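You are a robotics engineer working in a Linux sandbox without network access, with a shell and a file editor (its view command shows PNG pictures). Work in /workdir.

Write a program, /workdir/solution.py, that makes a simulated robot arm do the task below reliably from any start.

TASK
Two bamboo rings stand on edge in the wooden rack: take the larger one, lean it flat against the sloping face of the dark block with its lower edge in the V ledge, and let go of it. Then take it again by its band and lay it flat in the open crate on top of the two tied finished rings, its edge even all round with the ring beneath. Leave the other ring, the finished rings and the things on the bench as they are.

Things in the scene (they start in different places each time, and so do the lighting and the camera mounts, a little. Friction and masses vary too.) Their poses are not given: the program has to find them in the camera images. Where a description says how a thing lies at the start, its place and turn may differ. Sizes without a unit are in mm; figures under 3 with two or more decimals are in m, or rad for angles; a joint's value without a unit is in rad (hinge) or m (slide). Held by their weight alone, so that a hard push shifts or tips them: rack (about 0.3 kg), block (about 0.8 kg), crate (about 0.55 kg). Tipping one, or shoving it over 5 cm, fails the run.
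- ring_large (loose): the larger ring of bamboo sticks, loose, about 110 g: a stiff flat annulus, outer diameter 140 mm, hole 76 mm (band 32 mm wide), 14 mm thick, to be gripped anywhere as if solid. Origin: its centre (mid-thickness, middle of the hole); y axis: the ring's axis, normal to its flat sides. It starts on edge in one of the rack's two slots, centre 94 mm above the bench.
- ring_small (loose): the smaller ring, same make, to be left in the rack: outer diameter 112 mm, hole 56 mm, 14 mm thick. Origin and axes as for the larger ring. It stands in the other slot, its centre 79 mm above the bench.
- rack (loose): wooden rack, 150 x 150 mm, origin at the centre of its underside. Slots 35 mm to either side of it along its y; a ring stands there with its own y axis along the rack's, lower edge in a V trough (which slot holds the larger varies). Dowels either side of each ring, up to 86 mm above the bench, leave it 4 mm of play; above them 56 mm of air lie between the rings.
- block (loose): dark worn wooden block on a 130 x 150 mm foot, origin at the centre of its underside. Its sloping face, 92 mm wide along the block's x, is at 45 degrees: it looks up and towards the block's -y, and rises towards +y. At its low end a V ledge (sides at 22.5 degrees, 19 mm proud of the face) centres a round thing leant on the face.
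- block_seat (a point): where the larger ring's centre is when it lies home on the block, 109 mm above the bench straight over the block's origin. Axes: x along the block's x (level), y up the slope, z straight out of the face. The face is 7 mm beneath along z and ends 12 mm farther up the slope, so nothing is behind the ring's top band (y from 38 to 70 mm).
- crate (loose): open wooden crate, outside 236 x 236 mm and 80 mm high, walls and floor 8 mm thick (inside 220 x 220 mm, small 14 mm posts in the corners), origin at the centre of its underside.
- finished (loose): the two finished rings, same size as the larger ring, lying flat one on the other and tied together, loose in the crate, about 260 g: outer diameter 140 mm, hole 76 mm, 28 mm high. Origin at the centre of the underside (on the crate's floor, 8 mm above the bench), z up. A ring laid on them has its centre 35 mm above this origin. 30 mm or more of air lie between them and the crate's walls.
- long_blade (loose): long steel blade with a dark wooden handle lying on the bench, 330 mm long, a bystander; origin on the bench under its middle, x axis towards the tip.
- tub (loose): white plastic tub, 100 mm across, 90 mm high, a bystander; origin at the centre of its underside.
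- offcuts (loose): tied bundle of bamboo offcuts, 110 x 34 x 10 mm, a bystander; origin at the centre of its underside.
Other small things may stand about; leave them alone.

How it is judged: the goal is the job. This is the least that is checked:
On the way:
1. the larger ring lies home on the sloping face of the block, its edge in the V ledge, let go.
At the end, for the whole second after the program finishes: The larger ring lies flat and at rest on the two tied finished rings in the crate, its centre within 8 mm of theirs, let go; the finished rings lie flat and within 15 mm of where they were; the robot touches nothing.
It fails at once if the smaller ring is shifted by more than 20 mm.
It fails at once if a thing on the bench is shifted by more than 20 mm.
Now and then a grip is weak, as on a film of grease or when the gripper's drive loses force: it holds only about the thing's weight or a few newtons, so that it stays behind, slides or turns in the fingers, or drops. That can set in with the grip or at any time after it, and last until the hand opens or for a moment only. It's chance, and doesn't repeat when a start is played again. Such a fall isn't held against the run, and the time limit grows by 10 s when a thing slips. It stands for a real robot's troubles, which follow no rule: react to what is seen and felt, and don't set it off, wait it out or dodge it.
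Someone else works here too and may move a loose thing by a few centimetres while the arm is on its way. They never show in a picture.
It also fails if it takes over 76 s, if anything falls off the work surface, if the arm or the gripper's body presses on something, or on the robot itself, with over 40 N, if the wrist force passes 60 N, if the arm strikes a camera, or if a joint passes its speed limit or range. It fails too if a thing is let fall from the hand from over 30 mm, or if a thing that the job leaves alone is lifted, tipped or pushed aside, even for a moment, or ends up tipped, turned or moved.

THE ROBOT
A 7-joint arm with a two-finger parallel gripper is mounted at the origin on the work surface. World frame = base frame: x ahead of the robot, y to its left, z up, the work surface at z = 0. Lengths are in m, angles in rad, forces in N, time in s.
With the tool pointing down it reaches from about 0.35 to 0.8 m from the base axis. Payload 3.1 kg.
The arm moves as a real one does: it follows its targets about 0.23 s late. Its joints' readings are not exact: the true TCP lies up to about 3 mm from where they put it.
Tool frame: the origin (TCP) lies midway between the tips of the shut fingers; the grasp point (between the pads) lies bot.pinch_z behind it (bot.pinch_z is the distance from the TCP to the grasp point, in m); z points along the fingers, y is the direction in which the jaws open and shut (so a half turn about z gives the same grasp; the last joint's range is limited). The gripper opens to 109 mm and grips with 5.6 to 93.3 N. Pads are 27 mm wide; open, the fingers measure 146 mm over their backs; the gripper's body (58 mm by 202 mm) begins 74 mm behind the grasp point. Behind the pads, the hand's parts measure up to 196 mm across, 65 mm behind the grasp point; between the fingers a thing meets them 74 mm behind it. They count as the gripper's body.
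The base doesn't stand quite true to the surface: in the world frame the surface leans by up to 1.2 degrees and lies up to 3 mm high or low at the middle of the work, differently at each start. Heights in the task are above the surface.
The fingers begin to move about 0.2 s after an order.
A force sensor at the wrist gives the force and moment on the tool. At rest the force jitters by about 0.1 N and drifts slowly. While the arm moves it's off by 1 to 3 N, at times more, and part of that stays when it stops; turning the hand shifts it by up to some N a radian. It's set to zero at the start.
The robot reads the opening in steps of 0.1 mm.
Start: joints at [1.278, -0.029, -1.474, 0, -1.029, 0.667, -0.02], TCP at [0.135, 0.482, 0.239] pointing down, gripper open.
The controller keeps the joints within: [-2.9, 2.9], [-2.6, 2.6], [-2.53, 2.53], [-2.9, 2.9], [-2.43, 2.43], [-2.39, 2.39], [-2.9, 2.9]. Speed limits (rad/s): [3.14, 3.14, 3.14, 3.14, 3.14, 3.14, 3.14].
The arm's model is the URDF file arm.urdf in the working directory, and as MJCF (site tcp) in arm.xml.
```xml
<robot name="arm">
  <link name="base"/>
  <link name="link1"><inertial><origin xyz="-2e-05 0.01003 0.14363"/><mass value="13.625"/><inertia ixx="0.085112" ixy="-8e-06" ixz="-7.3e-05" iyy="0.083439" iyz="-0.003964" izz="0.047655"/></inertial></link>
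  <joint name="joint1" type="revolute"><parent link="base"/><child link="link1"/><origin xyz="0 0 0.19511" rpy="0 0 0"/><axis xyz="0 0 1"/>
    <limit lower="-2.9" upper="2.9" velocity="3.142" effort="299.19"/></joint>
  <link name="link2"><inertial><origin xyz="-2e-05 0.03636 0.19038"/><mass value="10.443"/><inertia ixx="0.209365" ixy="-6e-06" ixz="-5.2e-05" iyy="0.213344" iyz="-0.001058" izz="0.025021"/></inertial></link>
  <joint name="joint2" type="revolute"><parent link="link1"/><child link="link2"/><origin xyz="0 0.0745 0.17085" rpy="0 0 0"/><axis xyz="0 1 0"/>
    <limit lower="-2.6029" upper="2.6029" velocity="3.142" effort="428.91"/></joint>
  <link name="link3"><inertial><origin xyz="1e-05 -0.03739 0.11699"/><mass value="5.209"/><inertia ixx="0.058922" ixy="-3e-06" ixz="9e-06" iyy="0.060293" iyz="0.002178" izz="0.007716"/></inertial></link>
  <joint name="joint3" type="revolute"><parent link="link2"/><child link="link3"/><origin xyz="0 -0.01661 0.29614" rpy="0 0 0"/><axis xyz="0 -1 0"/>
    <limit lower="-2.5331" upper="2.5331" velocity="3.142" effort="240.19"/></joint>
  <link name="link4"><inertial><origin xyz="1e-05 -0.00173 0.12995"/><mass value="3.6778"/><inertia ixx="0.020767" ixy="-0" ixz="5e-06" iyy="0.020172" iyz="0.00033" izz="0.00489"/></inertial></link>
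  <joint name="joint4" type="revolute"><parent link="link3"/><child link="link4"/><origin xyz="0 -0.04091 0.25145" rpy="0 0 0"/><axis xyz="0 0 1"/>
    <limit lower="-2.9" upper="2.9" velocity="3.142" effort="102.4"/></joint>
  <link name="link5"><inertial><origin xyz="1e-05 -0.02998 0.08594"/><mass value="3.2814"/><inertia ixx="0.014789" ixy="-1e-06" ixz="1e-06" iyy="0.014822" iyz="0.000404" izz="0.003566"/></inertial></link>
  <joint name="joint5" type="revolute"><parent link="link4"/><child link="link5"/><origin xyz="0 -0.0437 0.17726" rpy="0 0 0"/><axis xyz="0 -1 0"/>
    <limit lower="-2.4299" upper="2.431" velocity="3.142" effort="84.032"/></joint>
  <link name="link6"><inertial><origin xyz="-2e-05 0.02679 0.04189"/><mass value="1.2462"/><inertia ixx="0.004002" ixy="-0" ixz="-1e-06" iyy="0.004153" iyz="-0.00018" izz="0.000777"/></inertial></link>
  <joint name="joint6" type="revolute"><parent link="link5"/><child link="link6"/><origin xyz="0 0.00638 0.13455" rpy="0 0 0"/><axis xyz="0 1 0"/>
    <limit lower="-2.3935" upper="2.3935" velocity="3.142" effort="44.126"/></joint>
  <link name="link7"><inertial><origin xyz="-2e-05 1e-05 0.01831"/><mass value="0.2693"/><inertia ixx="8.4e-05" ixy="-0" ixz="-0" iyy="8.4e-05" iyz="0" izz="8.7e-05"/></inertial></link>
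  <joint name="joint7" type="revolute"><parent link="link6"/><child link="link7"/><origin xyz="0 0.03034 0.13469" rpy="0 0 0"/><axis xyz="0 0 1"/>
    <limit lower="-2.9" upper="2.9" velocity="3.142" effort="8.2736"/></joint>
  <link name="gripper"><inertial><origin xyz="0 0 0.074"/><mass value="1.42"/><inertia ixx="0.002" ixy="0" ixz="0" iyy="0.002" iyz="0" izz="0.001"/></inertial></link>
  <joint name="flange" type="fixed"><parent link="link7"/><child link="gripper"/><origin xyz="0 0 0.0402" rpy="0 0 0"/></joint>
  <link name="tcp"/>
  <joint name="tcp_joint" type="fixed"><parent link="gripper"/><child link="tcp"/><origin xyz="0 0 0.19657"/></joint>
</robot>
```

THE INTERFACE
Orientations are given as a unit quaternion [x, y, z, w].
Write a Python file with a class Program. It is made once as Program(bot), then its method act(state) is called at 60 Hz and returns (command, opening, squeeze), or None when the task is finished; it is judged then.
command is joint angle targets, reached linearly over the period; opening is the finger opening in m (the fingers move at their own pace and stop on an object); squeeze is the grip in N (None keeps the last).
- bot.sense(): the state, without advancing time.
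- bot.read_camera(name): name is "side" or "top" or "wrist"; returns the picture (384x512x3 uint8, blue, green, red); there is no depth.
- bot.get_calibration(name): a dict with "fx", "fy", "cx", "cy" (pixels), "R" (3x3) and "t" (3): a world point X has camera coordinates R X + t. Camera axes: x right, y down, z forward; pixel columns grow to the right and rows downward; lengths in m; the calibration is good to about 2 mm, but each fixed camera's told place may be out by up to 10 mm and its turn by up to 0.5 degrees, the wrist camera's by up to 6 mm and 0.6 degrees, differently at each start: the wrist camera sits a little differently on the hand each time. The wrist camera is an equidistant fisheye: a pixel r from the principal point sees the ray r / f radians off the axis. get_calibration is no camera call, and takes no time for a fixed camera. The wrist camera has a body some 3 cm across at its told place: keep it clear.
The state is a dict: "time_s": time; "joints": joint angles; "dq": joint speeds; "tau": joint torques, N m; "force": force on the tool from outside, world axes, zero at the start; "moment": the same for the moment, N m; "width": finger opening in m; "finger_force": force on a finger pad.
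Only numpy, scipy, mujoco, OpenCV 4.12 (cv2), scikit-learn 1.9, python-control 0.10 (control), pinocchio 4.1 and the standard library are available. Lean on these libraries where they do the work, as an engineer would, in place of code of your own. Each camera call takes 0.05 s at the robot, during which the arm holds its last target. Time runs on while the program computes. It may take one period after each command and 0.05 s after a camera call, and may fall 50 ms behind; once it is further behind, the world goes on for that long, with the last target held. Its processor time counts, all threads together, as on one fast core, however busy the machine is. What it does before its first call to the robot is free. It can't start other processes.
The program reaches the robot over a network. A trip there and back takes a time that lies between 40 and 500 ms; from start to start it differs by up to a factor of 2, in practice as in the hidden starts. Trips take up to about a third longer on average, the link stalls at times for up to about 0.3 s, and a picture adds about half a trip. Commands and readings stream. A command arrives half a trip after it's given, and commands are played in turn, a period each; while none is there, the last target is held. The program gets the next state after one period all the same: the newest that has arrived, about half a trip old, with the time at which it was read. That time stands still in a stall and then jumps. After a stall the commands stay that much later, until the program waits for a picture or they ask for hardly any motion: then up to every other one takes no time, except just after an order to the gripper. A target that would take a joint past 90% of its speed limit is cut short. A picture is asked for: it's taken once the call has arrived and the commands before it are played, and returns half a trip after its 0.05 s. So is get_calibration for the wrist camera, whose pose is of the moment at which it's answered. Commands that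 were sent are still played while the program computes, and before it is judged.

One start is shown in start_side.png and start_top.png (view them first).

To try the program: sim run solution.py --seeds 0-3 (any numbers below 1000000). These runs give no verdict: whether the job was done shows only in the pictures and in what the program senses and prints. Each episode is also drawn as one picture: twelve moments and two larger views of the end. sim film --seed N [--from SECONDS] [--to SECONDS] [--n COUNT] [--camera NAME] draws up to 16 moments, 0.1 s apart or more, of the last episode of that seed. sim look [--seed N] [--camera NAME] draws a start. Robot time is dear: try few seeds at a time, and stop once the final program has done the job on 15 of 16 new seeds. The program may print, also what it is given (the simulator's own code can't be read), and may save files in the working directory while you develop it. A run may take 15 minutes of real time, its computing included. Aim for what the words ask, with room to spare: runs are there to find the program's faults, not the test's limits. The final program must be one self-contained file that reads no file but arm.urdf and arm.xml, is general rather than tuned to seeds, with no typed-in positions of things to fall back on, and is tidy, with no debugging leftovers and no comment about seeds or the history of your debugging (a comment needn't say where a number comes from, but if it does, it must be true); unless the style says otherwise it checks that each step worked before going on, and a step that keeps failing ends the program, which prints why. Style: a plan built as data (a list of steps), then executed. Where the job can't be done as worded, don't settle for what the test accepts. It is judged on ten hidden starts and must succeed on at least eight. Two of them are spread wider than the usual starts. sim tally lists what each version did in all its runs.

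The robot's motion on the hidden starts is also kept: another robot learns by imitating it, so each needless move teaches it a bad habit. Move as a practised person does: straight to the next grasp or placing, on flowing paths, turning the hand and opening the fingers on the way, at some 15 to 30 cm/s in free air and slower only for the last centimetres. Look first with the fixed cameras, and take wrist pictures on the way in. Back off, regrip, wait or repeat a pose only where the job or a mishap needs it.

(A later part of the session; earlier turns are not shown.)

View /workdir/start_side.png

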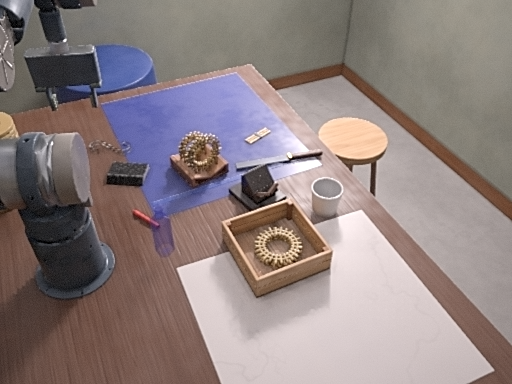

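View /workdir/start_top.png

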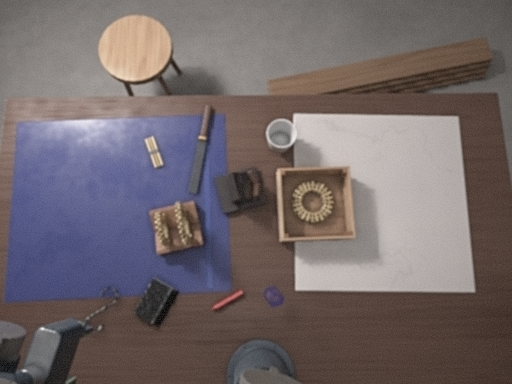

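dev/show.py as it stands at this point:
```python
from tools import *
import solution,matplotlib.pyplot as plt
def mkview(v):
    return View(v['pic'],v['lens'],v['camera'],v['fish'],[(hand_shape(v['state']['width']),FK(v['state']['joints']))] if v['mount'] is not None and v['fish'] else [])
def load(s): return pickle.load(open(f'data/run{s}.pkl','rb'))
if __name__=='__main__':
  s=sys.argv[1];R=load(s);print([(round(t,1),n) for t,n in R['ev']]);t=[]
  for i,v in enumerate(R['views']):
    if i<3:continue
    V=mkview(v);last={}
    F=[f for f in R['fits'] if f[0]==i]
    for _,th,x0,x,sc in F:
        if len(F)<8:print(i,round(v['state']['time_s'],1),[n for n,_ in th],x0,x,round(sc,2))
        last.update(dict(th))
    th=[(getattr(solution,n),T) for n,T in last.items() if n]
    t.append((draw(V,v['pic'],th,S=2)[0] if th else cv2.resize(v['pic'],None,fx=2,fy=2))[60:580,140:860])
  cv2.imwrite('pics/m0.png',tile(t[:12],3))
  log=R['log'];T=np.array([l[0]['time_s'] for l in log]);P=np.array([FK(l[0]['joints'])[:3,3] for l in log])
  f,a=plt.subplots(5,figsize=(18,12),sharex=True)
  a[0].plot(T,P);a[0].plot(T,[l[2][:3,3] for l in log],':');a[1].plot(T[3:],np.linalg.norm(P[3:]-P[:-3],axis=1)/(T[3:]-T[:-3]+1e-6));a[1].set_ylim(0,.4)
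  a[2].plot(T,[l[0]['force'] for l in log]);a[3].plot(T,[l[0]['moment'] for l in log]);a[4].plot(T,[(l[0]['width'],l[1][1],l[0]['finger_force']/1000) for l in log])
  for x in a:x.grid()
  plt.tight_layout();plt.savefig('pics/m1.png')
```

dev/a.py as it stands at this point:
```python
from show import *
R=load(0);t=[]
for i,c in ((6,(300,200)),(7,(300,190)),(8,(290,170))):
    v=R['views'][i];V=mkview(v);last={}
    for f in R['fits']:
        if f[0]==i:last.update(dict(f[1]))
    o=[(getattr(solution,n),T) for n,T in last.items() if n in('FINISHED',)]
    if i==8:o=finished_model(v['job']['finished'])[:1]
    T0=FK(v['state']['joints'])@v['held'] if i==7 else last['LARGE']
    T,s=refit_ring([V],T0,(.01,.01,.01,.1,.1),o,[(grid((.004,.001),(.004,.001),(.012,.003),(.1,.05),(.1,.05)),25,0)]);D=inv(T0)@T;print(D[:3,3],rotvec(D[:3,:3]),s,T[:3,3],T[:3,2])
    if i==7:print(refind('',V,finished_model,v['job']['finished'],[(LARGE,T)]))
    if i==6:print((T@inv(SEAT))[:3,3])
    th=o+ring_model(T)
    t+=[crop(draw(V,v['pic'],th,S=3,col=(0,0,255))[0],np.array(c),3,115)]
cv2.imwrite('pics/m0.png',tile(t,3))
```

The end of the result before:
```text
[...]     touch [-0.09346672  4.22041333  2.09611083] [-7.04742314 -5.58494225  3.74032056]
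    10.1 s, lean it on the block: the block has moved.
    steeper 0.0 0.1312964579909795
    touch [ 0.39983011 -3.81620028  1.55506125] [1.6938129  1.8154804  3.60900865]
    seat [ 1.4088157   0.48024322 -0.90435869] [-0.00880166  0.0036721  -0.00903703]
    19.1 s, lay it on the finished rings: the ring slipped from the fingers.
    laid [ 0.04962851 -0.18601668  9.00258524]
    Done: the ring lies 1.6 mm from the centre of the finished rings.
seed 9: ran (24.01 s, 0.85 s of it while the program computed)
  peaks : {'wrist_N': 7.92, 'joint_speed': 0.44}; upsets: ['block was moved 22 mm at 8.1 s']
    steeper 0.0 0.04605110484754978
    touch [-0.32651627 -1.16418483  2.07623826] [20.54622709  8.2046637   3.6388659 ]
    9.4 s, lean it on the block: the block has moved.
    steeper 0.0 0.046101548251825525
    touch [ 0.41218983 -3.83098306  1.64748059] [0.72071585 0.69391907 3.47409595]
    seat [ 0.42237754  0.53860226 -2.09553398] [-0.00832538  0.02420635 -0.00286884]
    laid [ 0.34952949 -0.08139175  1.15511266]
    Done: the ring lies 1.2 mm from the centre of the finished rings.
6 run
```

```bash
cd /workdir; cat > dev/a.py <<'E'
from show import *
for s,t in ((2,9.1),(3,7.4),(8,9.1),(9,8.1)):
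    R=load(s);log=R['log'];T=np.array([l[0]['time_s'] for l in log]);b=R['views'][3]['job']['block']
    print(s,[(round(a,1),n[:5]) for a,n in R['ev'][:4]],[round(v['state']['time_s'],1) for v in R['views'][3:7]])
    for dt in (-1,-.6,-.3,0,.3):
        X=FK(log[np.abs(T-t-dt).argmin()][0]['joints']);p=X[:3,3]-b[:3];r=(X@BY_SIDES.ring)[:3,3]-b[:3]
        print('  ',dt,p,np.linalg.norm(p).round(3),np.linalg.norm(p-[0,0,.109]).round(3),np.linalg.norm(r-[0,0,.109]).round(3))
E
python dev/a.py; python dev/show.py 8
```

View /workdir/pics/m0.png

View /workdir/pics/m1.png

```text
2 [(0.0, 'look '), (0.4, 'take '), (6.1, 'lean '), (10.4, 'check')] [3.9, 8.5, 12.8, 14.6]
   -1 [0.0045 0.0442 0.2125] 0.217 0.113 0.072
   -0.6 [0.0021 0.0357 0.2086] 0.212 0.106 0.068
   -0.3 [0.0018 0.0355 0.2082] 0.211 0.105 0.067
   0 [-0.0011  0.0356  0.1977] 0.201 0.096 0.057
   0.3 [-0.0074  0.0294  0.1739] 0.177 0.072 0.032
3 [(0.0, 'look '), (0.4, 'take '), (5.4, 'lean '), (10.6, 'check')] [3.1, 8.3, 13.0, 17.4]
   -1 [-0.1823  0.3033  0.255 ] 0.436 0.383 0.368
   -0.6 [-0.1427  0.2443  0.2835] 0.401 0.332 0.305
   -0.3 [-0.0988  0.179   0.2824] 0.349 0.268 0.23
   0 [-0.0562  0.1178  0.2608] 0.292 0.2 0.157
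   0.3 [-0.024   0.0715  0.2312] 0.243 0.144 0.1
8 [(0.0, 'look '), (0.5, 'take '), (5.5, 'lean '), (10.1, 'lean ')] [3.5, 8.5, 10.1, 11.2]
   -1 [-0.0067  0.044   0.2038] 0.209 0.105 0.064
   -0.6 [-0.0036  0.0309  0.1992] 0.202 0.095 0.058
   -0.3 [-0.0036  0.0305  0.199 ] 0.201 0.095 0.058
   0 [-0.0032  0.0322  0.1964] 0.199 0.093 0.056
   0.3 [-0.0047  0.0507  0.1733] 0.181 0.082 0.038
9 [(0.0, 'look '), (0.4, 'take '), (5.4, 'lean '), (9.4, 'lean ')] [3.5, 7.6, 9.4, 10.4]
   -1 [-0.0113  0.0471  0.213 ] 0.218 0.115 0.072
   -0.6 [-0.0058  0.0326  0.2014] 0.204 0.098 0.06
   -0.3 [-0.006   0.03    0.1993] 0.202 0.095 0.058
   0 [-0.0057  0.0322  0.1945] 0.197 0.092 0.054
   0.3 [-0.0069  0.0376  0.1706] 0.175 0.073 0.031
[(0.0, 'look over the bench'), (0.5, 'take the ring'), (5.5, 'lean it on the block'), (10.1, 'lean it on the block'), (13.9, 'check that it lies home'), (16.4, 'take it by its band'), (18.2, 'lay it on the finished rings'), (19.1, 'take it by its band'), (22.3, 'lay it on the finished rings'), (26.5, 'check that it lies even')]
3 3.5 ['RACK', 'LARGE', 'SMALL'] [0.3951 0.4427 0.     0.6101] [0.3939 0.4495 0.0042 0.6084] 0.47
3 3.5 ['LARGE', 'LARGE_HOOPS'] [0. 0. 0. 0. 0.] [ 0.0005 -0.0002 -0.001  -0.0041 -0.0002] 0.33
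4 8.5 ['LARGE', 'LARGE_HOOPS'] [0. 0. 0. 0. 0.] [-0.0006 -0.      0.0002  0.0005 -0.0004] 0.33
4 8.5 ['BLOCK'] [ 0.4973  0.0227 -0.0001  0.1245] [0.4989 0.0378 0.0074 0.1574] 0.49
5 10.1 ['BLOCK'] [0.4989 0.0378 0.0074 0.1574] [0.5045 0.0469 0.0132 0.1646] 0.5
6 11.2 ['LARGE', 'LARGE_HOOPS'] [0. 0. 0. 0. 0.] [-0.0007 -0.      0.0002  0.0004 -0.0005] 0.35
6 11.2 ['BLOCK'] [0.5045 0.0469 0.0132 0.1646] [0.5053 0.0427 0.0066 0.1586] 0.48
7 13.4 ['BLOCK'] [0.5053 0.0427 0.0066 0.1586] [0.5044 0.04   0.0012 0.1624] 0.48
8 16.4 ['BLOCK', 'LARGE', 'LARGE_HOOPS'] [0.5044 0.04   0.0012 0.1624] [0.5043 0.0356 0.0038 0.1519] 0.48
8 16.4 ['LARGE', 'LARGE_HOOPS'] [0. 0. 0. 0. 0.] [-0.      0.     -0.0005 -0.0089  0.0126] 0.48
8 16.4 ['BLOCK'] [0.5043 0.0356 0.0038 0.1519] [0.503  0.0348 0.0037 0.1646] 0.46
9 20.5 ['BLOCK', 'LARGE', 'LARGE_HOOPS'] [0.503  0.0348 0.0037 0.1646] [0.504  0.0362 0.0042 0.1549] 0.48
9 20.5 ['LARGE', 'LARGE_HOOPS'] [0. 0. 0. 0. 0.] [ 0.      0.0001 -0.0005 -0.0113  0.0049] 0.48
9 20.5 ['BLOCK'] [0.504  0.0362 0.0042 0.1549] [0.5029 0.035  0.0042 0.1679] 0.46
10 24.5 ['CRATE'] [ 0.5349 -0.2437 -0.     -1.5878] [ 0.5344 -0.2455 -0.0028 -1.6031] 0.37
10 24.5 ['LARGE', 'LARGE_HOOPS'] [0. 0. 0. 0. 0.] [-0.0009  0.0014 -0.0043  0.0027 -0.0427] 0.53
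10 24.5 ['FINISHED', 'FINISHED_HOOPS'] [ 0.527  -0.2416 -0.0028] [ 0.5341 -0.2331  0.0032] 0.54
11 27.9 ['LARGE', 'LARGE_HOOPS'] [0. 0. 0. 0. 0.] [ 0.0003 -0.0015  0.0026  0.0064 -0.0006] 0.61
```

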